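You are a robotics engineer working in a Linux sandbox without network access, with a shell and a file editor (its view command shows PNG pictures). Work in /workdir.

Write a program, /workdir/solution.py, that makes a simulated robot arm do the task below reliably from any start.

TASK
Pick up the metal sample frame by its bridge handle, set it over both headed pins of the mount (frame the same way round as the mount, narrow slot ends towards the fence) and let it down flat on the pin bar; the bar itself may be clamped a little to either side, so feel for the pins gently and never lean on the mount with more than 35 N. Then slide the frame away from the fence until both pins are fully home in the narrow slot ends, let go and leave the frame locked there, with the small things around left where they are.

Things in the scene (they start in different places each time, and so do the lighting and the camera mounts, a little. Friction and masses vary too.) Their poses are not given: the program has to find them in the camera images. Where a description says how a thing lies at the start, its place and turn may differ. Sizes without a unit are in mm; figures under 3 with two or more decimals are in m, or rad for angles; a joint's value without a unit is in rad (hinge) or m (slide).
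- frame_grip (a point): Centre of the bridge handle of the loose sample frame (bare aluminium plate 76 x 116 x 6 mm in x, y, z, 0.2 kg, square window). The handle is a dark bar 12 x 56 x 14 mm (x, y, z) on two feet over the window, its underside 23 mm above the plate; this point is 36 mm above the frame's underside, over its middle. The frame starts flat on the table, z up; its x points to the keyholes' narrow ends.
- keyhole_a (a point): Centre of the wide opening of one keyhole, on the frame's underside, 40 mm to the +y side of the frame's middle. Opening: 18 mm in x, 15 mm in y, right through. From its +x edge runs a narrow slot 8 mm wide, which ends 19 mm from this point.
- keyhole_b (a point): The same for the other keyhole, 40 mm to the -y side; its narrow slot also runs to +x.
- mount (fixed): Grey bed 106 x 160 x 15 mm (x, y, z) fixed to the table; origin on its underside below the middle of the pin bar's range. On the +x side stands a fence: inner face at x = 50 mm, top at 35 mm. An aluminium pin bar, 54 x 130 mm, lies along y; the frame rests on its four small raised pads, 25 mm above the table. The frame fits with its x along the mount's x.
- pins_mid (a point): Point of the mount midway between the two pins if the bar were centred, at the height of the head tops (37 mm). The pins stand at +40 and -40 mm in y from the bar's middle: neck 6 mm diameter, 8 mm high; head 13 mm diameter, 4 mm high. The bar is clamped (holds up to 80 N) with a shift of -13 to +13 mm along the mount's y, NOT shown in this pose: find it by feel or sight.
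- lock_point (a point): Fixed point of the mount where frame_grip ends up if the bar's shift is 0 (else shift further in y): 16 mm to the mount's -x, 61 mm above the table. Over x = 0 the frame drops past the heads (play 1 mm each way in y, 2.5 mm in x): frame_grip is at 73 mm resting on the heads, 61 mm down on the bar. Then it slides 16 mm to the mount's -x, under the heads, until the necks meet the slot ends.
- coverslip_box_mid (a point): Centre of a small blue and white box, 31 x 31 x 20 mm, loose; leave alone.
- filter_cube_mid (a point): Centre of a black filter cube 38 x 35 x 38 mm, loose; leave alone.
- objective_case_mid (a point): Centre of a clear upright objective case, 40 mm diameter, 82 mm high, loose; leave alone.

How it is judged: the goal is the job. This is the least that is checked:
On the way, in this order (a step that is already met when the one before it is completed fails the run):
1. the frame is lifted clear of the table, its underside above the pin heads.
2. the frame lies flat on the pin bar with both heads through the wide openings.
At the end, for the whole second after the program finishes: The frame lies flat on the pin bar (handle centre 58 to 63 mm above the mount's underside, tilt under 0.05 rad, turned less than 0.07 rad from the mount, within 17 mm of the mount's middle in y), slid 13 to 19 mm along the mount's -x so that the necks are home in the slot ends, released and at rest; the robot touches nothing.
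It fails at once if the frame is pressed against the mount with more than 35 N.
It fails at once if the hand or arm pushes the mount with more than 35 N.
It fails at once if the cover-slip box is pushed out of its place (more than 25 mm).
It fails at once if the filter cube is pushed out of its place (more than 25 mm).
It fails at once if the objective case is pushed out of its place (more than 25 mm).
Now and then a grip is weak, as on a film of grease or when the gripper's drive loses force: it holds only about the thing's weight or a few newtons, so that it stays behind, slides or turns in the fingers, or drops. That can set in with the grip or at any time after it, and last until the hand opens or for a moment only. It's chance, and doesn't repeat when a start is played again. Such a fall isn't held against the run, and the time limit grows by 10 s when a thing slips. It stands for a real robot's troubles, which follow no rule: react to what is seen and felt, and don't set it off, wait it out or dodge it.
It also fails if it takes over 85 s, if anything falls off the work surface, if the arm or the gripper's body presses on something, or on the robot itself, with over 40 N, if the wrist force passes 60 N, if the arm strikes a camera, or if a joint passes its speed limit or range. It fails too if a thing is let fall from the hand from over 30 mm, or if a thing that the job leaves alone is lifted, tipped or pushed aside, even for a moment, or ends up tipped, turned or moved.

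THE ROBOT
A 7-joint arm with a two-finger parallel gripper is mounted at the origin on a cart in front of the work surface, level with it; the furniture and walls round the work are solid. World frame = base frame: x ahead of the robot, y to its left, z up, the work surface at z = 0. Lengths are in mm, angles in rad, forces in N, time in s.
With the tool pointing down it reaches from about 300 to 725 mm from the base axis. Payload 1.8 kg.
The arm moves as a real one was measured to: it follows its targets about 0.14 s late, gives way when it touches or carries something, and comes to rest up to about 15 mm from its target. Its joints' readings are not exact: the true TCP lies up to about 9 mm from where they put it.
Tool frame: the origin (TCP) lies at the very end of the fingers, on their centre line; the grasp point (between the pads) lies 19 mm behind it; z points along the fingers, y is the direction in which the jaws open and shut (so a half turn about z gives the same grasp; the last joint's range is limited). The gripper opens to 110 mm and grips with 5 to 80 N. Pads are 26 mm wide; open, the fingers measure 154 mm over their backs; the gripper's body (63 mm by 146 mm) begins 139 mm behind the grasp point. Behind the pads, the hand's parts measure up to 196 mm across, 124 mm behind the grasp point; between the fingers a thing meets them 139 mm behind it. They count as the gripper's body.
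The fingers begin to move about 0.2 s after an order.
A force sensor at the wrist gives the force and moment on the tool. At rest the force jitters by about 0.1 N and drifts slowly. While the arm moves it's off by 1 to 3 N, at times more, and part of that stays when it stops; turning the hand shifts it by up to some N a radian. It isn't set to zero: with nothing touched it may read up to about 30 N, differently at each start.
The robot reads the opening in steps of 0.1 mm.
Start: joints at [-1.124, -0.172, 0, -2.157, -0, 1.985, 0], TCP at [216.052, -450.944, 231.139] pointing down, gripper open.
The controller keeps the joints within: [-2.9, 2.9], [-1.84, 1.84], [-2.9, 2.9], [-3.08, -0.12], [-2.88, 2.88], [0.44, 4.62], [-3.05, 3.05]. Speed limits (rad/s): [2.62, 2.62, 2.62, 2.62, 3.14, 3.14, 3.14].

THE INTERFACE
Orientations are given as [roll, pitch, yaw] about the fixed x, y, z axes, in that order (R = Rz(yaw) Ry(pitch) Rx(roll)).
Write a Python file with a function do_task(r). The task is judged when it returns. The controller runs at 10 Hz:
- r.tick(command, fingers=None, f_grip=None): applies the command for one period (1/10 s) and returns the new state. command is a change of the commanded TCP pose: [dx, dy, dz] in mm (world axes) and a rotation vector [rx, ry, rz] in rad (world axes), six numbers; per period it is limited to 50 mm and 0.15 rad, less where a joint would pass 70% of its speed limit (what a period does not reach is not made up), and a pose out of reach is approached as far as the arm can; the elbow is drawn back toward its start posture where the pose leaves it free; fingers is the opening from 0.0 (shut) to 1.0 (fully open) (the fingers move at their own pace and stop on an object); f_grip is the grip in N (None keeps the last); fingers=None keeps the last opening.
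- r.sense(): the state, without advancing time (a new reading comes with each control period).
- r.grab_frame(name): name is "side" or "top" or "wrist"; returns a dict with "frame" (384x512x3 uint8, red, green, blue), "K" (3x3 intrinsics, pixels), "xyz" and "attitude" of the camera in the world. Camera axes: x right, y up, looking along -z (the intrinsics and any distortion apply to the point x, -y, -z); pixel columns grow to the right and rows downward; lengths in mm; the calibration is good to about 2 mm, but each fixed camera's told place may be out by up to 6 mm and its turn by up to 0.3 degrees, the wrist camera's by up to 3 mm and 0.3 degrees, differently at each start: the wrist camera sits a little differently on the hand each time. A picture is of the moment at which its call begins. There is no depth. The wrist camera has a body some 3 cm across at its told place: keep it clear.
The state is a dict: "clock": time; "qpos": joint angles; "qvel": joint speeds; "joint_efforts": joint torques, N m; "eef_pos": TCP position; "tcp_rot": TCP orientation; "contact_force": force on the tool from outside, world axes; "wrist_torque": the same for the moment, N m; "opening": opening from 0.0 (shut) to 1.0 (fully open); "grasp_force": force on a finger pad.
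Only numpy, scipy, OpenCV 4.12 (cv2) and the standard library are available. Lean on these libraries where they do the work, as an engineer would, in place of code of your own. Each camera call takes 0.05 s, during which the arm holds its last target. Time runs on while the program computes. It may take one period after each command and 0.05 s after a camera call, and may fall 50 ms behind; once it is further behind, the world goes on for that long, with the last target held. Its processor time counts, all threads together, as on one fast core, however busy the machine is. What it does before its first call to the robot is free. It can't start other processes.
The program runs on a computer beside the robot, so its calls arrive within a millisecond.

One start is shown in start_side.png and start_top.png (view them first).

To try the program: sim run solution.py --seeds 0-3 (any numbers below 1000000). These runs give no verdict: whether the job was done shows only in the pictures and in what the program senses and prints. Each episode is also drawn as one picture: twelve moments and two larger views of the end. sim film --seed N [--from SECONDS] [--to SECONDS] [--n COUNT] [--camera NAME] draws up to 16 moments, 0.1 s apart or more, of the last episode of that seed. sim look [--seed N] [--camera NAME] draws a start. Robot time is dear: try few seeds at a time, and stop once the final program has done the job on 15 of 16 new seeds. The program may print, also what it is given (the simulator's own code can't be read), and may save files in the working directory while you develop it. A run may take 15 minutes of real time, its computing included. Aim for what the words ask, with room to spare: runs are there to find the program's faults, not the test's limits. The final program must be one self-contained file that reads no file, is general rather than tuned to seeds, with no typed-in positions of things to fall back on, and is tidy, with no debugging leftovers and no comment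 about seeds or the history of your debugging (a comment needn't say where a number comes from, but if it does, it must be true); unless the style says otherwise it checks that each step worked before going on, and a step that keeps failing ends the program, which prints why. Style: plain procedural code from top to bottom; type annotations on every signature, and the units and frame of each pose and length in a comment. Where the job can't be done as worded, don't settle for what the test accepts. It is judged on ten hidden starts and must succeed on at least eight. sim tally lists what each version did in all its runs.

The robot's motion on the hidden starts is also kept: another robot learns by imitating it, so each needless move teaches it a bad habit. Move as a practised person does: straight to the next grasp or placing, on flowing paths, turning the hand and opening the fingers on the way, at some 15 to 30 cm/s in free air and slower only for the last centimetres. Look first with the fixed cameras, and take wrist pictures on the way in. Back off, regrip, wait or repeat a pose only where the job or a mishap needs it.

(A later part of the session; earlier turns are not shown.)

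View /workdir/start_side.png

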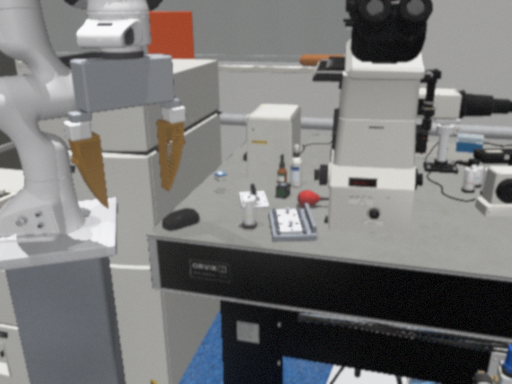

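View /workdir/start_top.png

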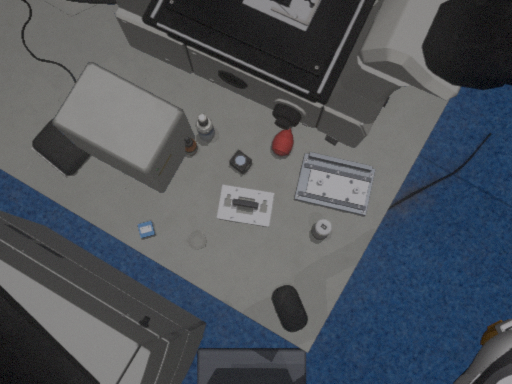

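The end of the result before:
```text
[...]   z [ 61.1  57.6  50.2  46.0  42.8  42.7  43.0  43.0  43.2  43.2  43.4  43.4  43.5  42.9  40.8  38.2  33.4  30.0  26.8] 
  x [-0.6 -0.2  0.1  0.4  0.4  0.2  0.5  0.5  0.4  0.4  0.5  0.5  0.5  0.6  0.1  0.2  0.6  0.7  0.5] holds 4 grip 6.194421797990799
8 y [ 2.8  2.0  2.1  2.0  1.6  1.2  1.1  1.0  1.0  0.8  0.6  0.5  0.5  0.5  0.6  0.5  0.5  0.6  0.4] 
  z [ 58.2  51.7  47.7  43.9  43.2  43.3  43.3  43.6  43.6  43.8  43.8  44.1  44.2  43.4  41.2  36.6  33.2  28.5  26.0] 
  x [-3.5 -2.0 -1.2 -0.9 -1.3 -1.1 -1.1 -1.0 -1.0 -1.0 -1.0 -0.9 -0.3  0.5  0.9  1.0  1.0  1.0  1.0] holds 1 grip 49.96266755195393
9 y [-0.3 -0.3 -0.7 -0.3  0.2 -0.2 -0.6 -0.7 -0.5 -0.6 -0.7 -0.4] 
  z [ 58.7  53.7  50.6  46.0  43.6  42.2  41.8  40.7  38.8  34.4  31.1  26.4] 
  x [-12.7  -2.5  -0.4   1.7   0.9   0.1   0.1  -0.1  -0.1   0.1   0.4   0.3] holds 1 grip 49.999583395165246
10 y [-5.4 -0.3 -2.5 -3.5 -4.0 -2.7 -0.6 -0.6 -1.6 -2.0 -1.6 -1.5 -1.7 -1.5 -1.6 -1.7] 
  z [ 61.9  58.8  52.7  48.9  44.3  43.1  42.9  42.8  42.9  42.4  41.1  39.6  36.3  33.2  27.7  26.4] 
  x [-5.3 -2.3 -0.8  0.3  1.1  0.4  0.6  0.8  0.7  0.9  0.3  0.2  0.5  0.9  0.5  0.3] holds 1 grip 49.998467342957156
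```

```bash
cd /workdir; python3 show.py 6 6.9 15.5 | cut -c1-170; cp a.png b.png; python3 show.py 7 4.8 12.3| cut -c1-170
```

View /workdir/b.png

View /workdir/a.png

```text
6.97 carry [468.4 -87.5  84.6] e [-0.7  1.2  0.4] F [ 0.0 -0.4  1.4] rel [ 4.8 13.8 64.5  0.0 -0.1 -1.0] o9.5 g50
7.12 carry [467.1 -98.3  82.0] e [-0.4  1.3  2.0] F [-0.6  0.4  0.2] rel [ 1.5  5.2 61.9  0.1 -0.2 -0.5] o9.5 g50
7.22 carry [ 467.4 -100.6   77.9] e [ 0.2  1.4  2.2] F [ 0.3 -0.2 -0.6] rel [ 1.3  3.0 57.8  0.0 -0.4 -0.3] o9.5 g50
7.37 carry [ 466.9 -100.6   70.0] e [-0.3  1.7  1.0] F [-0.3  0.4  0.0] rel [ 0.9  3.1 49.8  0.1 -0.2 -0.5] o9.5 g50
7.47 line_ [ 467.1 -100.6   66.3] e [-0.0  2.1  0.7] F [ 0.5 -0.4 -0.5] rel [ 1.1  3.0 46.1  0.1 -0.1 -0.4] o7.7 g50
7.62 line_ [ 467.5 -100.7   63.7] e [ 0.5  2.7  0.4] F [-0.3  0.2 -0.8] rel [ 1.5  2.9 43.4  0.1 -0.1 -0.2] o7.7 g50
7.72 line_ [ 467.4 -100.8   63.6] e [ 0.5  2.9  0.4] F [ 0.2  0.3  0.4] rel [ 1.5  2.8 43.3  0.1 -0.1 -0.2] o7.7 g50
7.87 line_ [ 467.3 -101.3   63.6] e [ 0.5  2.5  0.4] F [-0.2  0.2  0.4] rel [ 1.3  2.4 43.6  0.1 -0.1 -0.1] o7.7 g50
7.97 line_ [ 467.3 -101.5   63.6] e [ 0.5  2.3  0.4] F [ 0.3  0.0 -0.1] rel [ 1.2  2.1 43.6  0.1 -0.1 -0.1] o7.7 g50
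8.12 line_ [ 467.2 -101.7   63.6] e [ 0.5  2.2  0.4] F [-0.2 -0.0 -0.2] rel [ 1.2  2.0 43.6  0.1 -0.1 -0.1] o7.7 g50
8.22 line_ [ 467.2 -101.7   63.6] e [ 0.5  2.1  0.4] F [-0.1  0.1  0.3] rel [ 1.2  2.0 43.6  0.1 -0.1 -0.1] o7.7 g50
8.37 line_ [ 467.2 -102.0   63.6] e [ 0.5  1.9  0.4] F [-0.0 -0.0  0.1] rel [ 1.0  1.7 43.5  0.1 -0.1 -0.2] o7.7 g50
8.47 line_ [ 467.1 -102.2   63.6] e [ 0.5  1.7  0.4] F [-0.1  0.1 -0.4] rel [ 0.9  1.5 43.5  0.1 -0.1 -0.3] o7.7 g50
8.62 line_ [ 467.1 -102.5   63.6] e [ 0.5  1.5  0.4] F [ 0.3  0.1  0.2] rel [ 0.9  1.3 43.7  0.1 -0.0 -0.2] o7.7 g50
8.72 line_ [ 467.1 -102.5   63.6] e [ 0.5  1.4  0.4] F [-0.0  0.1  0.0] rel [ 0.8  1.3 43.7  0.1 -0.0 -0.2] o7.7 g50
8.87 line_ [ 467.1 -102.5   63.6] e [ 0.4  1.4  0.4] F [-0.1 -0.0  0.1] rel [ 0.9  1.2 44.0  0.1 -0.0 -0.2] o7.7 g50
8.97 line_ [ 467.0 -102.6   63.6] e [ 0.4  1.3  0.4] F [ 0.2  0.1 -0.0] rel [ 0.8  1.1 44.0  0.1 -0.0 -0.2] o7.7 g50
9.12 line_ [ 467.0 -102.8   63.6] e [ 0.4  1.1  0.4] F [ 0.1  0.0 -0.3] rel [ 0.7  0.9 44.1  0.1 -0.0 -0.2] o7.7 g50
9.22 seat  [ 467.0 -102.9   63.6] e [ 0.4  1.0  0.4] F [ 0.0 -0.1 -0.0] rel [ 0.7  0.8 44.1  0.1 -0.0 -0.2] o7.7 g50
9.37 seat  [ 466.9 -102.9   63.5] e [ 0.4  1.0  0.4] F [ 0.3 -0.2  0.1] rel [ 0.6  0.9 44.0  0.1 -0.0 -0.3] o7.7 g50
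9.47 seat  [ 466.7 -102.9   63.2] e [ 0.2  1.0  0.6] F [-0.0 -0.3  0.2] rel [ 0.4  1.0 43.6  0.1 -0.1 -0.3] o7.7 g50
9.62 seat  [ 466.5 -102.8   61.4] e [-0.0  1.1  0.7] F [ 0.1 -0.2  0.6] rel [ 0.3  1.1 41.9  0.1 -0.1 -0.3] o7.7 g50
9.72 seat  [ 466.4 -102.9   59.1] e [-0.1  1.0  0.5] F [-0.2 -0.3 -0.3] rel [ 0.2  1.0 39.7  0.1 -0.1 -0.2] o7.7 g50
9.87 seat  [ 466.5 -103.1   54.8] e [-0.0  0.8  0.3] F [-0.2  0.1 -0.1] rel [ 0.3  0.8 35.4  0.1 -0.1 -0.2] o7.7 g50
9.97 seat  [ 466.7 -103.2   51.6] e [ 0.2  0.7  0.2] F [-0.4 -0.1 -0.2] rel [ 0.5  0.7 32.1  0.0 -0.1 -0.2] o7.7 g50
10.12 seat  [ 466.5 -103.1   46.6] e [-0.1  0.8 -0.1] F [-0.2 -0.2  0.4] rel [ 0.3  0.7 27.1  0.1 -0.1 -0.2] o7.7 g50
10.22 seat  [ 466.1 -103.2   45.1] e [-0.4  0.7  1.4] F [-1.9  0.8  5.7] rel [-0.1  0.8 25.6  0.1  0.0 -0.2] o7.7 g50
10.42 slide [ 466.1 -103.2   45.1] e [-0.0 -0.0 -0.0] F [-2.0  0.7  5.7] rel [-0.1  0.8 25.5  0.1  0.0 -0.2] o7.7 g50
10.52 slide [ 466.1 -103.2   45.1] e [-0.0  0.0 -0.0] F [-1.4  0.9  6.0] rel [-0.1  0.8 25.5  0.1  0.0 -0.2] o7.7 g50
10.62 slide [ 465.9 -103.2   45.1] e [ 0.2  0.2  0.0] F [ 1.0  0.2  3.3] rel [-0.3  0.9 25.5  0.1  0.0 -0.2] o7.7 g50
10.72 slide [ 465.8 -103.3   45.1] e [ 1.4  0.5  0.0] F [ 1.7  0.6  3.3] rel [-0.4  0.8 25.5  0.1 -0.1 -0.0] o7.7 g50
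10.82 slide [ 464.9 -103.8   45.1] e [ 2.8  0.6  0.0] F [ 2.1  0.6  3.1] rel [-1.4  0.5 25.6 -0.0 -0.2  0.2] o7.7 g50
10.92 slide [ 462.1 -105.2   45.1] e [ 3.1  0.1  0.0] F [ 1.6  0.7  3.2] rel [-4.4 -0.1 25.6 -0.0 -0.3  0.2] o7.7 g50
11.02 slide [ 458.4 -106.9   45.1] e [ 3.0 -0.5  0.0] F [ 1.1  0.5  3.0] rel [-8.4 -0.8 25.5 -0.0 -0.3  0.2] o7.7 g50
11.12 slide [ 454.7 -108.0   45.1] e [ 3.0 -0.6  0.0] F [ 1.6  0.2  2.9] rel [-12.3  -1.1  25.5  -0.0  -0.3   0.2] o7.7 g50
11.22 slide [ 451.1 -108.7   45.1] e [ 2.9 -0.3 -0.0] F [ 1.9  0.0  2.7] rel [-16.0  -0.8  25.5  -0.0  -0.3   0.2] o7.7 g50
11.32 slide [ 449.8 -109.0   45.3] e [ 4.5  0.2  0.2] F [ 3.2  0.6  0.6] rel [-17.2  -0.8  25.7  -0.2  -0.7   0.1] o7.7 g50
11.42 slide [ 449.7 -109.0   45.3] e [ 6.3  0.7  0.2] F [ 4.2  0.6  0.4] rel [-17.3  -0.8  25.7  -0.3  -0.9   0.1] o7.7 g50
11.52 slide [ 449.6 -109.1   45.4] e [ 7.2  1.0  0.2] F [ 4.3  1.1  0.7] rel [-17.4  -0.9  25.8  -0.3  -0.9   0.1] o7.7 g50
11.62 slide [ 449.6 -109.1   45.3] e [ 7.4  1.0  0.2] F [ 4.4  0.9  0.9] rel [-17.5  -0.9  25.8  -0.3  -0.9   0.1] o7.7 g50
11.72 slide [ 449.5 -109.1   45.3] e [ 7.3  1.0  0.2] F [ 5.0  1.4  1.0] rel [-17.5  -0.9  25.7  -0.3  -0.9   0.1] o7.7 g50
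11.87 let_g [ 449.5 -109.2   45.5] e [ 0.0 -0.1  0.1] F [ 3.1  1.4  0.8] rel [-17.7  -0.8  19.1  -3.0  -0.9   0.5] o7.7 g50
11.97 let_g [ 449.7 -109.2   45.5] e [ 0.2 -0.1  0.2] F [ 1.8  0.8  0.8] rel [-17.5  -0.8  19.1  -3.1  -1.0   0.6] o7.7 g50
12.07 let_g [ 449.7 -109.2   45.5] e [ 0.2 -0.1  0.2] F [ 0.2 -0.3  2.7] rel [-17.5  -0.8  19.1  -3.1  -1.0   0.5] o32.4 g0
12.22 pick  [ 449.7 -109.2   45.5] e [ 0.2 -0.1  0.2] F [ 0.2 -0.3  2.6] rel [-17.5  -0.8  19.1  -3.1  -1.0   0.6] o43.5 g0
12.32 pick  [ 449.7 -109.2   45.5] e [ 0.2 -0.1  0.2] F [-0.1 -0.3  1.9] rel [-17.5  -0.8  19.1  -3.1  -1.0   0.6] o44.0 g0
12.42 pick  [ 449.7 -109.2   45.5] e [ 0.1 -0.2  0.2] F [-0.0 -0.3  2.5] rel [-17.6  -0.8  19.1  -3.1  -1.0   0.6] o44.0 g0
12.52 pick  [ 449.3 -109.1   45.4] e [-0.4 -0.3 -0.0] F [ 0.1 -0.4  2.1] rel [-17.9  -0.7  19.0  -3.0  -0.9   0.6] o44.0 g0
12.62 pick  [ 448.6 -108.9   45.2] e [-1.4 -0.5 -0.3] F [ 0.4 -1.0  2.5] rel [-18.6  -0.3  18.8  -2.9  -0.7   0.7] o44.0 g0
12.72 pick  [ 448.2 -108.8   45.3] e [-2.1 -0.9 -0.3] F [-0.2 -0.0  2.1] rel [-19.0  -0.1  18.9  -2.8  -0.5   0.8] o44.0 g0
12.82 pick  [ 448.3 -108.9   45.7] e [-2.2 -1.3 -0.0] F [-0.2 -0.2  2.3] rel [-18.9  -0.1  19.3  -2.8  -0.4   0.8] o44.0 g0
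12.92 pick  [ 448.7 -108.9   46.0] e [-1.9 -1.5  0.2] F [-0.0 -0.4  2.3] rel [-18.5  -0.3  19.6  -2.7  -0.4   0.7] o44.0 g0
13.02 pick  [ 449.0 -108.9   46.0] e [-1.7 -1.5  0.2] F [ 0.2 -0.1  1.9] rel [-18.3  -0.3  19.6  -2.7  -0.4   0.7] o44.0 g0
13.12 pick  [ 449.0 -108.9   45.9] e [-1.7 -1.5  0.1] F [ 0.1 -0.5  2.2] rel [-18.3  -0.3  19.5  -2.7  -0.4   0.7] o44.0 g0
13.22 pick  [ 449.0 -108.8   45.9] e [-1.7 -1.4  0.1] F [ 0.2 -0.0  2.1] rel [-18.2  -0.2  19.5  -2.7  -0.4   0.7] o44.0 g0
13.32 pick  [ 449.1 -108.8   46.0] e [-1.5 -1.4  0.2] F [ 0.0 -0.5  2.0] rel [-18.1  -0.2  19.6  -2.7  -0.5   0.7] o18.1 g0
13.42 pick  [ 449.9 -108.6   46.2] e [-0.7 -1.2  0.4] F [ 0.1 -0.2  1.7] rel [-17.3  -0.2  19.8  -2.6  -0.5   0.6] o7.7 g50
13.57 slide [ 450.2 -108.6   46.1] e [-0.5 -1.2  0.3] F [ 0.2  0.1  2.4] rel [-15.9  -0.9  24.8   0.3  -0.1   0.4] o7.7 g50
13.67 slide [ 450.2 -108.6   46.1] e [-0.5 -1.2  0.3] F [ 0.7  0.1  1.9] rel [-15.9  -0.9  24.8   0.3  -0.1   0.4] o10.0 g15
13.77 slide [ 450.2 -108.6   46.1] e [-0.3 -1.1  0.3] F [ 0.7  0.3  1.8] rel [-15.9  -0.9  24.8   0.3  -0.1   0.4] o10.2 g14
13.87 slide [ 450.2 -108.6   46.1] e [ 0.2 -1.0  0.3] F [ 0.8 -0.0  1.8] rel [-15.9  -0.9  24.8   0.3  -0.1   0.4] o10.2 g14
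13.97 slide [ 450.2 -108.6   46.1] e [ 1.1 -0.8  0.3] F [ 0.8 -0.1  1.8] rel [-15.9  -0.9  24.7   0.3  -0.1   0.4] o10.2 g14
14.07 slide [ 450.1 -108.6   46.0] e [ 2.2 -0.5  0.2] F [ 1.2  0.2  2.6] rel [-16.0  -0.9  24.7   0.3  -0.1   0.4] o10.2 g14
14.17 slide [ 449.9 -108.7   46.0] e [ 3.6 -0.1  0.2] F [ 1.5  0.4  3.2] rel [-16.1  -0.9  24.7   0.3  -0.1   0.4] o10.2 g14
14.27 slide [ 449.8 -108.7   46.0] e [ 4.9  0.2  0.2] F [ 1.8  0.6  2.6] rel [-16.2  -1.0  24.7   0.2  -0.3   0.4] o7.7 g50
14.37 slide [ 449.5 -108.8   46.1] e [ 6.0  0.5  0.3] F [ 2.7  0.5  2.4] rel [-16.6  -1.0  24.8   0.1  -0.5   0.3] o7.7 g50
14.47 slide [ 449.2 -108.9   46.2] e [ 6.8  0.7  0.4] F [ 3.3  0.9  1.3] rel [-16.8  -1.0  24.8   0.1  -0.6   0.3] o7.7 g50
14.57 slide [ 449.2 -108.9   46.2] e [ 7.6  0.9  0.4] F [ 3.6  0.8  1.5] rel [-16.8  -1.0  24.9   0.0  -0.6   0.3] o7.7 g50
14.67 slide [ 449.2 -108.9   46.2] e [ 8.0  1.0  0.4] F [ 3.4  0.9  1.6] rel [-16.8  -1.0  24.9   0.0  -0.6   0.3] o7.7 g50
14.77 slide [ 449.1 -108.9   46.2] e [ 8.0  1.0  0.3] F [ 3.5  1.2  1.7] rel [-16.9  -1.0  24.8   0.0  -0.6   0.3] o7.7 g50
14.87 slide [ 449.0 -108.9   46.2] e [ 7.9  0.9  0.4] F [ 3.9  1.1  1.6] rel [-17.0  -1.0  24.8   0.0  -0.6   0.3] o7.7 g50
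14.97 slide [ 448.9 -109.0   46.2] e [ 8.7  1.1  0.4] F [ 4.2  1.3  1.2] rel [-17.1  -1.1  24.9  -0.0  -0.8   0.3] o7.7 g50
15.07 slide [ 448.6 -109.1   46.3] e [ 9.9  1.4  0.4] F [ 5.3  1.6  0.8] rel [-17.4  -1.1  24.9  -0.1  -0.9   0.2] o7.7 g50
15.22 let_g [ 448.7 -109.1   46.4] e [ 0.1 -0.0  0.1] F [ 4.0  1.1  0.5] rel [-17.2  -1.2  24.5  -0.2  -1.1   0.3] o7.7 g50
15.32 let_g [ 449.0 -108.9   46.5] e [ 0.4  0.1  0.2] F [ 2.5 -0.0 -0.2] rel [-16.8  -1.1  24.6  -0.2  -1.2   0.4] o7.7 g50
15.42 let_g [ 448.7 -108.9   46.4] e [ 0.1  0.2  0.2] F [ 0.1  0.1  2.4] rel [-17.1  -1.0  24.6  -0.2  -1.1   0.4] o32.4 g0
pic 6.97 fr 0.87->0.87 [ 0.0  0.0  0.7  1.8 -0.0  0.0] bar True 0.79/31 0.89 [ 466.6 -102.5    3.8] held [-1.4 -0.0 16.3]
pic 7.22 fr 0.78->0.79 [ 0.1  0.1  0.8  2.0 -0.0 -0.0] bar True 0.84/35 0.83 [ 466.5 -102.5    3.9] held [-1.4 -0.0 16.3]
pic 7.47 fr 0.77->0.78 [ 0.1  0.0  0.7  2.0 -0.0 -0.0] bar True 0.85/35 0.79 [ 466.4 -102.6    4.0] held [-1.4 -0.0 16.3]
pic 7.72 fr 0.78->0.78 [ 0.1  0.1  0.7  2.1 -0.0 -0.0] bar True 0.86/35 0.83 [ 466.3 -102.6    3.7] held [-1.4 -0.0 16.3]
pic 7.97 fr 0.77->0.78 [ 0.1  0.1  0.8  2.2 -0.0 -0.0] bar True 0.85/37 0.80 [ 466.2 -102.6    3.7] held [-1.4 -0.0 16.3]
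pic 8.22 fr 0.78->0.78 [ 0.1  0.1  0.8  2.0 -0.0 -0.0] bar True 0.85/39 0.77 [ 466.3 -102.6    3.8] held [-1.4 -0.0 16.3]
pic 8.47 fr 0.77->0.78 [ 0.1  0.1  0.7  1.8 -0.0 -0.0] bar True 0.85/37 0.78 [ 466.3 -102.6    3.6] held [-1.4 -0.0 16.3]
pic 8.72 fr 0.77->0.78 [ 0.1  0.1  0.7  2.0 -0.0 -0.1] bar True 0.86/37 0.75 [ 466.2 -102.6    3.3] held [-1.4 -0.0 16.3]
pic 8.97 fr 0.77->0.78 [ 0.1  0.1  0.7  2.0 -0.0 -0.1] bar True 0.86/37 0.74 [ 466.2 -102.6    3.2] held [-1.4 -0.0 16.3]
pic 9.22 fr 0.77->0.77 [ 0.1  0.1  0.8  2.1 -0.0 -0.0] bar True 0.84/37 0.78 [ 466.2 -102.6    3.2] held [-1.4 -0.0 16.3]
pic 9.47 fr 0.77->0.77 [ 0.1  0.1  0.8  2.1 -0.0 -0.1] bar True 0.86/37 0.75 [ 466.2 -102.6    3.1] held [-1.4 -0.0 16.3]
pic 9.72 fr 0.77->0.77 [ 0.1  0.1  0.7  2.1 -0.0 -0.0] bar True 0.85/37 0.78 [ 466.1 -102.6    3.1] held [-1.4 -0.0 16.3]
pic 9.97 fr 0.76->0.76 [ 0.1  0.1  0.8  1.9 -0.0 -0.0] bar True 0.83/36 0.80 [ 466.1 -102.6    3.2] held [-1.4 -0.0 16.3]
pic 10.27 fr 0.80->0.84 [ 0.3 -0.1  0.4 -0.1 -0.1  0.2] bar True 0.85/36 0.81 [ 466.1 -102.7    3.3] held [-1.4 -0.0 16.3]
pic 11.72 fr 0.69->0.69 [ 0.1  0.1  0.6  2.2  0.1 -0.2] bar True 0.70/30 0.90 [ 466.4 -102.6    3.9] held [-1.6 -0.1 22.5]
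pic 12.07 fr 0.87->0.86 [-0.0 -0.0 -0.0  0.3  0.0 -0.0] bar True 0.86/34 0.88 [ 466.4 -102.6    3.9] held [-1.6 -0.1 22.5]
pic 13.42 fr 0.80->0.79 [-0.0 -0.0 -0.2 -0.1 -0.1 -0.1] bar True 0.87/25 0.87 [ 466.4 -102.6    3.9] held [-0.9 -1.2 17.4]
pic 15.07 fr 0.60->0.69 [ 0.2  0.6 -3.2  0.8 -0.0  0.0] bar True 0.87/24 0.90 [ 466.3 -102.6    4.5] held [-0.9 -1.2 17.4]
4.88 pick  [ 517.5   99.2   20.2] e [ 0.2 -1.3 -0.6] F [-0.2 -0.2 -0.1] rel [   6.4  233.9   16.4 -232.2  210.3   -0.0] o18.1 g0
4.97 pick  [ 517.2   99.1   20.0] e [-0.1 -1.4 -0.8] F [-1.2 -1.0  2.0] rel [   6.1  233.8   16.2 -232.5  210.1   -0.1] o9.5 g50
5.12 carry [ 517.2   99.1   20.0] e [-0.1 -1.3 -0.8] F [ 0.2 -0.2 -0.6] rel [  7.7 235.5  -0.1   1.1  -0.8  10.6] o10.3 g12
5.22 carry [ 517.5   99.3   20.8] e [ 0.2 -1.1 -0.1] F [-0.8 -0.3 -0.9] rel [  8.1 235.7   0.6   1.2  -0.9  10.6] o11.2 g6
5.38 carry [ 517.9  100.0   24.5] e [ 0.6 -0.4 -0.1] F [-0.0 -0.8 -1.8] rel [  8.3 236.5   4.4   1.3  -1.1  10.7] o11.2 g6
5.47 carry [ 517.8   99.7   30.7] e [ 0.5 -0.7 -0.7] F [ 0.3  0.5 -1.7] rel [  8.3 236.2  10.5   1.4  -1.1  10.7] o11.2 g6
5.62 put_b [ 518.5   97.3   43.3] e [ 0.7 -2.4 12.6] F [-0.9 -1.1  1.0] rel [  9.6 233.2  12.7   1.0  -1.4  10.6] o9.7 g6
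5.72 put_b [ 519.3   98.2   41.5] e [ 1.5 -1.5 10.8] F [-0.6 -0.1  0.8] rel [ 10.3 234.3  10.9   1.1  -1.7  10.7] o10.0 g6
5.83 put_b [ 519.4   99.6   35.7] e [ 1.8 -0.1  5.1] F [-0.1 -0.7  0.5] rel [ 10.1 235.7   5.1   1.3  -1.6  10.8] o11.0 g6
5.92 put_b [ 519.3   99.7   32.0] e [ 2.0 -0.1  1.5] F [ 2.3 -0.3 -0.8] rel [ 10.0 235.8   1.4   1.3  -1.5  10.8] o11.2 g6
6.03 put_b [ 519.2   99.4   31.6] e [ 2.0 -0.3  1.2] F [ 1.6 -0.4  0.5] rel [  9.9 235.5   1.0   1.2  -1.5  10.8] o11.2 g6
6.12 put_b [ 519.2   99.4   31.4] e [ 1.9 -0.3  1.1] F [ 1.9 -0.2  0.4] rel [  9.9 235.4   0.9   1.0  -1.5  10.9] o11.2 g6
6.22 let_g [ 519.2   99.2   31.3] e [ 0.1 -0.2 -0.1] F [ 1.2  0.3  0.2] rel [ 10.0 235.2   0.7   0.9  -1.5  10.9] o11.2 g6
6.33 let_g [ 519.3   98.8   31.1] e [ 0.1 -0.6 -0.3] F [ 0.9  0.2  0.2] rel [ 10.1 234.8   0.6   0.8  -1.5  10.9] o11.2 g6
6.42 let_g [ 519.2   98.4   30.9] e [ 0.0 -1.0 -0.5] F [ 0.1 -0.1  0.1] rel [ 10.1 234.4   0.4   0.7  -1.5  10.7] o34.6 g0
6.58 pick  [ 519.0   98.5   30.7] e [-0.1 -0.9 -0.7] F [ 0.3 -0.2  0.0] rel [  9.9 234.5   0.2   0.8  -1.4  10.6] o43.6 g0
6.67 pick  [ 518.9   98.9   30.6] e [-0.3 -0.5 -0.8] F [ 0.4 -0.3  0.1] rel [  9.6 234.8   0.0   0.8  -1.4  10.7] o44.0 g0
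6.78 pick  [ 518.7   99.0   30.4] e [-0.6 -0.5 -1.0] F [ 0.1 -0.5  0.1] rel [  9.4 234.9  -0.2   0.9  -1.3  10.8] o44.0 g0
6.88 pick  [ 518.2   98.7   29.4] e [-1.4 -0.9 -1.6] F [ 0.4 -0.6  0.1] rel [  8.9 234.5  -1.2   1.0  -1.1  10.9] o44.0 g0
6.97 pick  [ 517.9   98.7   27.6] e [-2.1 -1.0 -2.2] F [-0.3 -0.5  0.9] rel [  8.6 234.6  -3.0   1.1  -0.9  11.0] o44.0 g0
7.08 pick  [ 518.4   98.9   25.4] e [-2.0 -1.1 -2.4] F [ 0.0 -0.2  0.1] rel [  9.0 234.9  -5.2   1.2  -0.9  11.2] o44.0 g0
7.17 pick  [ 518.8   99.0   23.2] e [-2.0 -1.2 -2.4] F [ 0.2 -0.1  0.2] rel [  9.4 235.0  -7.4   1.3  -0.7  11.3] o44.0 g0
7.28 pick  [ 519.2   99.2   21.2] e [-1.8 -1.1 -2.3] F [ 0.8 -0.1  0.3] rel [  9.8 235.3  -9.4   1.3  -0.7  11.3] o44.0 g0
7.38 pick  [ 518.9   99.3   19.7] e [-2.1 -1.1 -2.2] F [-0.1 -0.0 -0.2] rel [  9.4 235.3 -10.9   1.3  -0.6  11.3] o44.0 g0
7.47 pick  [ 518.8   99.3   19.5] e [-2.3 -1.0 -1.7] F [ 0.4 -0.0 -0.1] rel [  9.3 235.4 -11.1   1.4  -0.5  11.3] o44.0 g0
7.58 pick  [ 518.8   99.3   19.4] e [-2.3 -1.0 -1.6] F [ 0.1 -0.1 -0.1] rel [  9.2 235.4 -11.2   1.3  -0.5  11.2] o44.0 g0
7.67 pick  [ 518.8   99.5   19.4] e [-2.2 -0.9 -1.6] F [ 0.5  0.0 -0.1] rel [  9.3 235.5 -11.1   1.4  -0.5  11.3] o44.0 g0
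7.78 pick  [ 519.1   99.6   19.6] e [-1.9 -0.8 -1.4] F [ 0.3 -0.2  0.0] rel [  9.5 235.7 -11.0   1.4  -0.5  11.3] o18.1 g0
7.88 pick  [ 519.3   99.5   19.6] e [-1.8 -0.8 -1.4] F [-0.3 -0.6  1.3] rel [  9.7 235.7 -11.0   1.4  -0.6  11.3] o7.7 g50
8.03 carry [ 519.4   99.6   19.6] e [-1.7 -0.8 -1.4] F [-1.9 -0.9  1.5] rel [  9.9 236.0  -0.0   1.3  -0.6  10.9] o7.7 g50
8.18 carry [ 520.4  100.0   20.3] e [-0.7 -0.4 -1.3] F [-0.5 -0.3 -3.2] rel [ 10.8 236.6   0.6   1.4  -0.7  11.0] o7.7 g50
8.28 carry [ 521.9  100.9   22.6] e [ 0.8  0.6 -2.2] F [ 0.4 -0.4 -3.4] rel [ 12.2 237.9   3.0   1.7  -0.9  11.0] o7.7 g50
8.43 carry [ 522.1  100.9   31.1] e [ 1.1  0.5 -4.9] F [ 0.1  1.0 -3.6] rel [ 12.4 237.9  11.5   1.7  -0.6  11.1] o7.7 g50
8.53 carry [ 520.4   98.3   41.0] e [-0.6 -1.8 -6.0] F [ 0.1  1.0 -3.2] rel [ 11.1 234.9  21.3   1.4  -0.3  11.1] o7.7 g50
8.68 carry [ 518.5   90.9   59.9] e [-1.2 -3.3 -4.6] F [ 0.4  0.7 -2.4] rel [ 10.4 227.3  40.2   1.0  -0.3  11.0] o7.7 g50
8.78 carry [ 517.1   82.4   71.5] e [-0.7 -2.9 -2.7] F [ 0.2 -0.1 -0.8] rel [ 10.4 218.6  51.8   0.8  -0.3  10.8] o7.7 g50
8.93 carry [ 514.2   63.5   82.4] e [ 1.3 -0.1 -0.5] F [ 0.5  0.8 -1.6] rel [ 10.9 199.5  62.7   0.5  -0.6  10.1] o7.7 g50
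9.03 carry [ 509.9   44.6   84.0] e [ 1.3  0.7 -0.6] F [ 0.7  1.6 -1.9] rel [  9.8 180.1  64.3   0.4  -0.6   9.5] o7.7 g50
9.18 carry [ 500.8    8.6   83.4] e [-0.0 -0.3 -1.3] F [ 1.6 -0.2 -2.4] rel [   6.8  142.9   63.7    0.1    0.0    7.8] o7.7 g50
9.28 carry [495.5 -17.0  83.0] e [ 0.3 -0.4 -1.7] F [-0.5 -0.6 -2.8] rel [   6.0  116.8   63.3    0.1    0.0    6.6] o7.7 g50
9.43 carry [487.8 -53.5  83.2] e [ 1.0  0.8 -1.5] F [-1.2 -1.1 -0.1] rel [ 4.6 79.6 63.5  0.2 -0.0  4.7] o7.7 g50
9.53 carry [482.9 -74.6  83.3] e [ 1.0  2.1 -1.3] F [-0.5 -0.1  0.8] rel [  3.3  57.9  63.6   0.3   0.0   3.6] o7.7 g50
9.68 carry [ 476.9 -101.9   83.2] e [ 1.1  2.2 -1.5] F [-0.3  0.1  0.6] rel [  2.0  30.0  63.5   0.4   0.1   2.0] o7.7 g50
9.78 carry [ 474.0 -114.4   82.7] e [ 1.1  2.6 -1.1] F [-0.1 -1.1 -0.5] rel [ 1.3 17.2 63.0  0.4 -0.0  1.3] o7.7 g50
9.93 carry [ 471.1 -125.4   80.6] e [ 0.6  2.9  0.6] F [ 0.0 -1.5  0.7] rel [-0.6  7.7 61.1  0.4 -0.1  0.4] o7.7 g50
10.03 carry [ 470.9 -128.0   77.0] e [ 1.0  2.9  1.3] F [-0.2  1.0  0.3] rel [-0.2  5.1 57.6  0.3 -0.3  0.0] o7.7 g50
10.18 carry [ 471.0 -129.1   69.5] e [ 1.1  2.2  0.7] F [-0.0  0.1 -0.5] rel [ 0.1  4.2 50.2  0.1 -0.2  0.1] o7.7 g50
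10.28 line_ [ 471.3 -129.7   65.3] e [ 1.2  2.2  0.0] F [ 0.1  0.3 -0.2] rel [ 0.4  3.7 46.0  0.0 -0.0  0.2] o7.7 g50
10.43 line_ [ 471.0 -130.9   61.9] e [ 0.7  1.7 -0.7] F [-0.0  0.0 -0.1] rel [ 0.4  2.4 42.8 -0.1  0.1  0.1] o7.7 g50
10.53 line_ [ 470.7 -131.6   61.8] e [ 0.4  1.4 -0.6] F [ 0.1 -0.4  0.3] rel [ 0.2  1.7 42.7 -0.1  0.2 -0.0] o7.7 g50
10.68 line_ [ 470.6 -131.8   61.8] e [ 0.4  1.4 -0.5] F [-0.1  0.3  0.3] rel [ 0.5  1.5 43.0 -0.1  0.2 -0.3] o7.7 g50
10.78 line_ [ 470.7 -131.7   61.8] e [ 0.4  1.5 -0.5] F [ 0.0  0.0  0.2] rel [ 0.5  1.6 43.0 -0.1  0.2 -0.2] o7.7 g50
10.93 line_ [ 470.6 -131.9   61.8] e [ 0.4  1.3 -0.5] F [ 0.2  0.3 -0.1] rel [ 0.4  1.4 43.2 -0.1  0.2 -0.2] o7.7 g50
11.03 line_ [ 470.5 -132.3   61.8] e [ 0.4  0.9 -0.5] F [ 0.3 -0.0  0.0] rel [ 0.4  1.0 43.2 -0.1  0.2 -0.1] o7.7 g50
11.18 seat  [ 470.5 -132.5   61.8] e [ 0.5  0.8 -0.5] F [-0.0  0.0  0.2] rel [ 0.5  0.8 43.4 -0.1  0.2 -0.1] o7.7 g50
11.28 seat  [ 470.5 -132.3   61.8] e [ 0.6  0.9 -0.5] F [-0.1  0.0  0.2] rel [ 0.5  1.0 43.4 -0.1  0.2 -0.1] o7.7 g50
11.43 seat  [ 470.5 -132.3   61.7] e [ 0.6  0.9  0.0] F [-0.1 -0.1  0.2] rel [ 0.5  1.0 43.5 -0.1  0.1 -0.1] o7.7 g50
11.53 seat  [ 470.5 -132.5   61.1] e [ 0.6  0.8  0.5] F [-0.2 -0.3  0.2] rel [ 0.6  0.8 42.9 -0.1 -0.0 -0.0] o7.7 g50
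11.68 seat  [ 469.9 -132.6   58.6] e [ 0.0  0.6  0.9] F [-0.3 -0.5  0.5] rel [ 0.1  0.6 40.8 -0.1 -0.1 -0.0] o7.7 g50
11.78 seat  [ 470.1 -132.6   56.0] e [ 0.2  0.6  0.9] F [-0.7 -0.5 -0.3] rel [ 0.2  0.7 38.2 -0.1 -0.1  0.0] o7.7 g50
11.93 seat  [ 470.4 -132.4   51.0] e [ 0.6  0.8  0.6] F [ 0.4 -0.3  0.4] rel [ 0.6  1.0 33.4 -0.1 -0.1 -0.0] o7.7 g50
12.03 seat  [ 470.5 -132.6   47.6] e [ 0.7  0.6  0.4] F [-0.2  0.1  0.2] rel [ 0.7  0.8 30.0 -0.1 -0.1 -0.0] o7.7 g50
12.18 seat  [ 470.2 -132.9   44.2] e [ 0.5  0.3  1.5] F [-3.5  0.9  8.1] rel [ 0.5  0.4 26.8 -0.0 -0.1  0.1] o7.7 g50
pic 4.97 fr 0.82->0.82 [-0.0  0.0 -0.1  0.2  0.0  0.0] bar False 0.00/0 0.00 [ 471.7 -130.3    3.8] held [-1.4 -1.7 16.4]
pic 5.22 fr 0.80->0.83 [-0.1 -0.2 -0.7  0.2  0.0  0.0] bar False 0.00/0 0.00 [ 471.7 -130.3    3.8] held [-1.4 -1.7 16.4]
pic 5.47 fr 0.82->0.82 [-0.0  0.0 -0.2  0.1  0.0 -0.0] bar False 0.00/0 0.00 [ 471.7 -130.3    3.8] held [-0.7 -1.6 26.8]
pic 6.42 fr 0.83->0.83 [-0.0 -0.0  0.0 -0.1  0.0  0.0] bar False 0.00/0 0.00 [ 471.7 -130.3    3.8] held [-0.7 -1.6 26.8]
pic 7.88 fr 0.83->0.83 [-0.0  0.1 -0.0  1.0  0.0 -0.0] bar False 0.00/0 0.00 [ 471.7 -130.3    3.8] held [-1.1 -1.7 15.9]
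pic 8.03 fr 0.82->0.83 [-0.0 -0.1  0.3  1.0 -0.0  0.0] bar False 0.00/0 0.00 [ 471.7 -130.3    3.8] held [-1.1 -1.7 15.9]
pic 8.28 fr 0.82->0.82 [-0.0 -0.0  0.1  0.8 -0.1  0.2] bar False 0.00/0 0.00 [ 471.7 -130.3    3.8] held [-1.1 -1.7 15.9]
pic 8.53 fr 0.81->0.82 [-0.0  0.0  0.1  0.9 -0.1  0.1] bar False 0.00/0 0.00 [ 471.7 -130.3    3.8] held [-1.1 -1.7 15.9]
pic 8.78 fr 0.79->0.79 [-0.0  0.0 -0.0  0.9 -0.0  0.1] bar False 0.00/0 0.00 [ 471.7 -130.3    3.8] held [-1.1 -1.7 15.9]
pic 9.03 fr 0.78->0.77 [-0.0  0.1  0.1  1.3 -0.0  0.1] bar False 0.83/26 0.63 [ 471.7 -130.3    3.8] held [-1.1 -1.7 15.9]
pic 9.28 fr 0.77->0.77 [-0.0 -0.1  0.0  1.0 -0.0  0.1] bar False 0.51/28 0.61 [ 471.7 -130.3    3.8] held [-1.1 -1.7 15.9]
pic 9.53 fr 0.72->0.71 [ 0.0  0.3  0.2  2.0 -0.0  0.1] bar False 0.12/54 0.56 [ 471.7 -130.3    3.8] held [-1.1 -1.7 15.9]
pic 9.78 fr 0.69->0.67 [ 0.0  0.2  0.2  2.0 -0.0  0.1] bar True 0.80/36 0.85 [ 472.2 -132.3    3.5] held [-1.1 -1.7 15.9]
pic 10.03 fr 0.72->0.70 [ 0.0  0.3  0.3  1.9 -0.0 -0.0] bar True 0.78/34 0.86 [ 472.1 -132.5    3.4] held [-1.1 -1.7 15.9]
pic 10.28 fr 0.75->0.74 [ 0.0  0.3  0.3  1.9 -0.0 -0.1] bar True 0.83/35 0.80 [ 472.1 -132.5    3.2] held [-1.1 -1.7 15.9]
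pic 10.53 fr 0.78->0.77 [ 0.0  0.2  0.2  1.8 -0.0 -0.0] bar True 0.82/38 0.78 [ 471.8 -132.5    2.9] held [-1.1 -1.7 15.9]
pic 10.78 fr 0.78->0.77 [ 0.0  0.3  0.2  1.9 -0.0 -0.0] bar True 0.83/37 0.79 [ 471.8 -132.5    2.7] held [-1.1 -1.7 15.9]
pic 11.03 fr 0.75->0.75 [ 0.0  0.3  0.2  1.8 -0.0 -0.1] bar True 0.84/37 0.78 [ 471.7 -132.5    2.5] held [-1.1 -1.7 15.9]
pic 11.28 fr 0.75->0.76 [ 0.1  0.2  0.4  1.9 -0.0 -0.1] bar True 0.85/37 0.77 [ 471.7 -132.5    2.3] held [-1.1 -1.7 15.9]
pic 11.53 fr 0.77->0.76 [ 0.1  0.2  0.3  1.9 -0.0 -0.0] bar True 0.84/37 0.75 [ 471.6 -132.5    1.9] held [-1.1 -1.7 15.9]
pic 11.78 fr 0.77->0.77 [ 0.0  0.2  0.4  1.9 -0.0 -0.0] bar True 0.79/39 0.74 [ 471.5 -132.5    1.7] held [-1.1 -1.7 15.9]
pic 12.03 fr 0.80->0.79 [ 0.0  0.2  0.2  1.8 -0.0 -0.0] bar True 0.85/36 0.71 [ 471.5 -132.5    1.5] held [-1.1 -1.7 15.9]
pic 12.18 fr 0.81->0.84 [ 0.1  0.3  0.3  1.7 -0.2  0.1] bar True 0.80/36 0.69 [ 471.5 -132.5    1.5] held [-1.1 -1.7 15.9]
```

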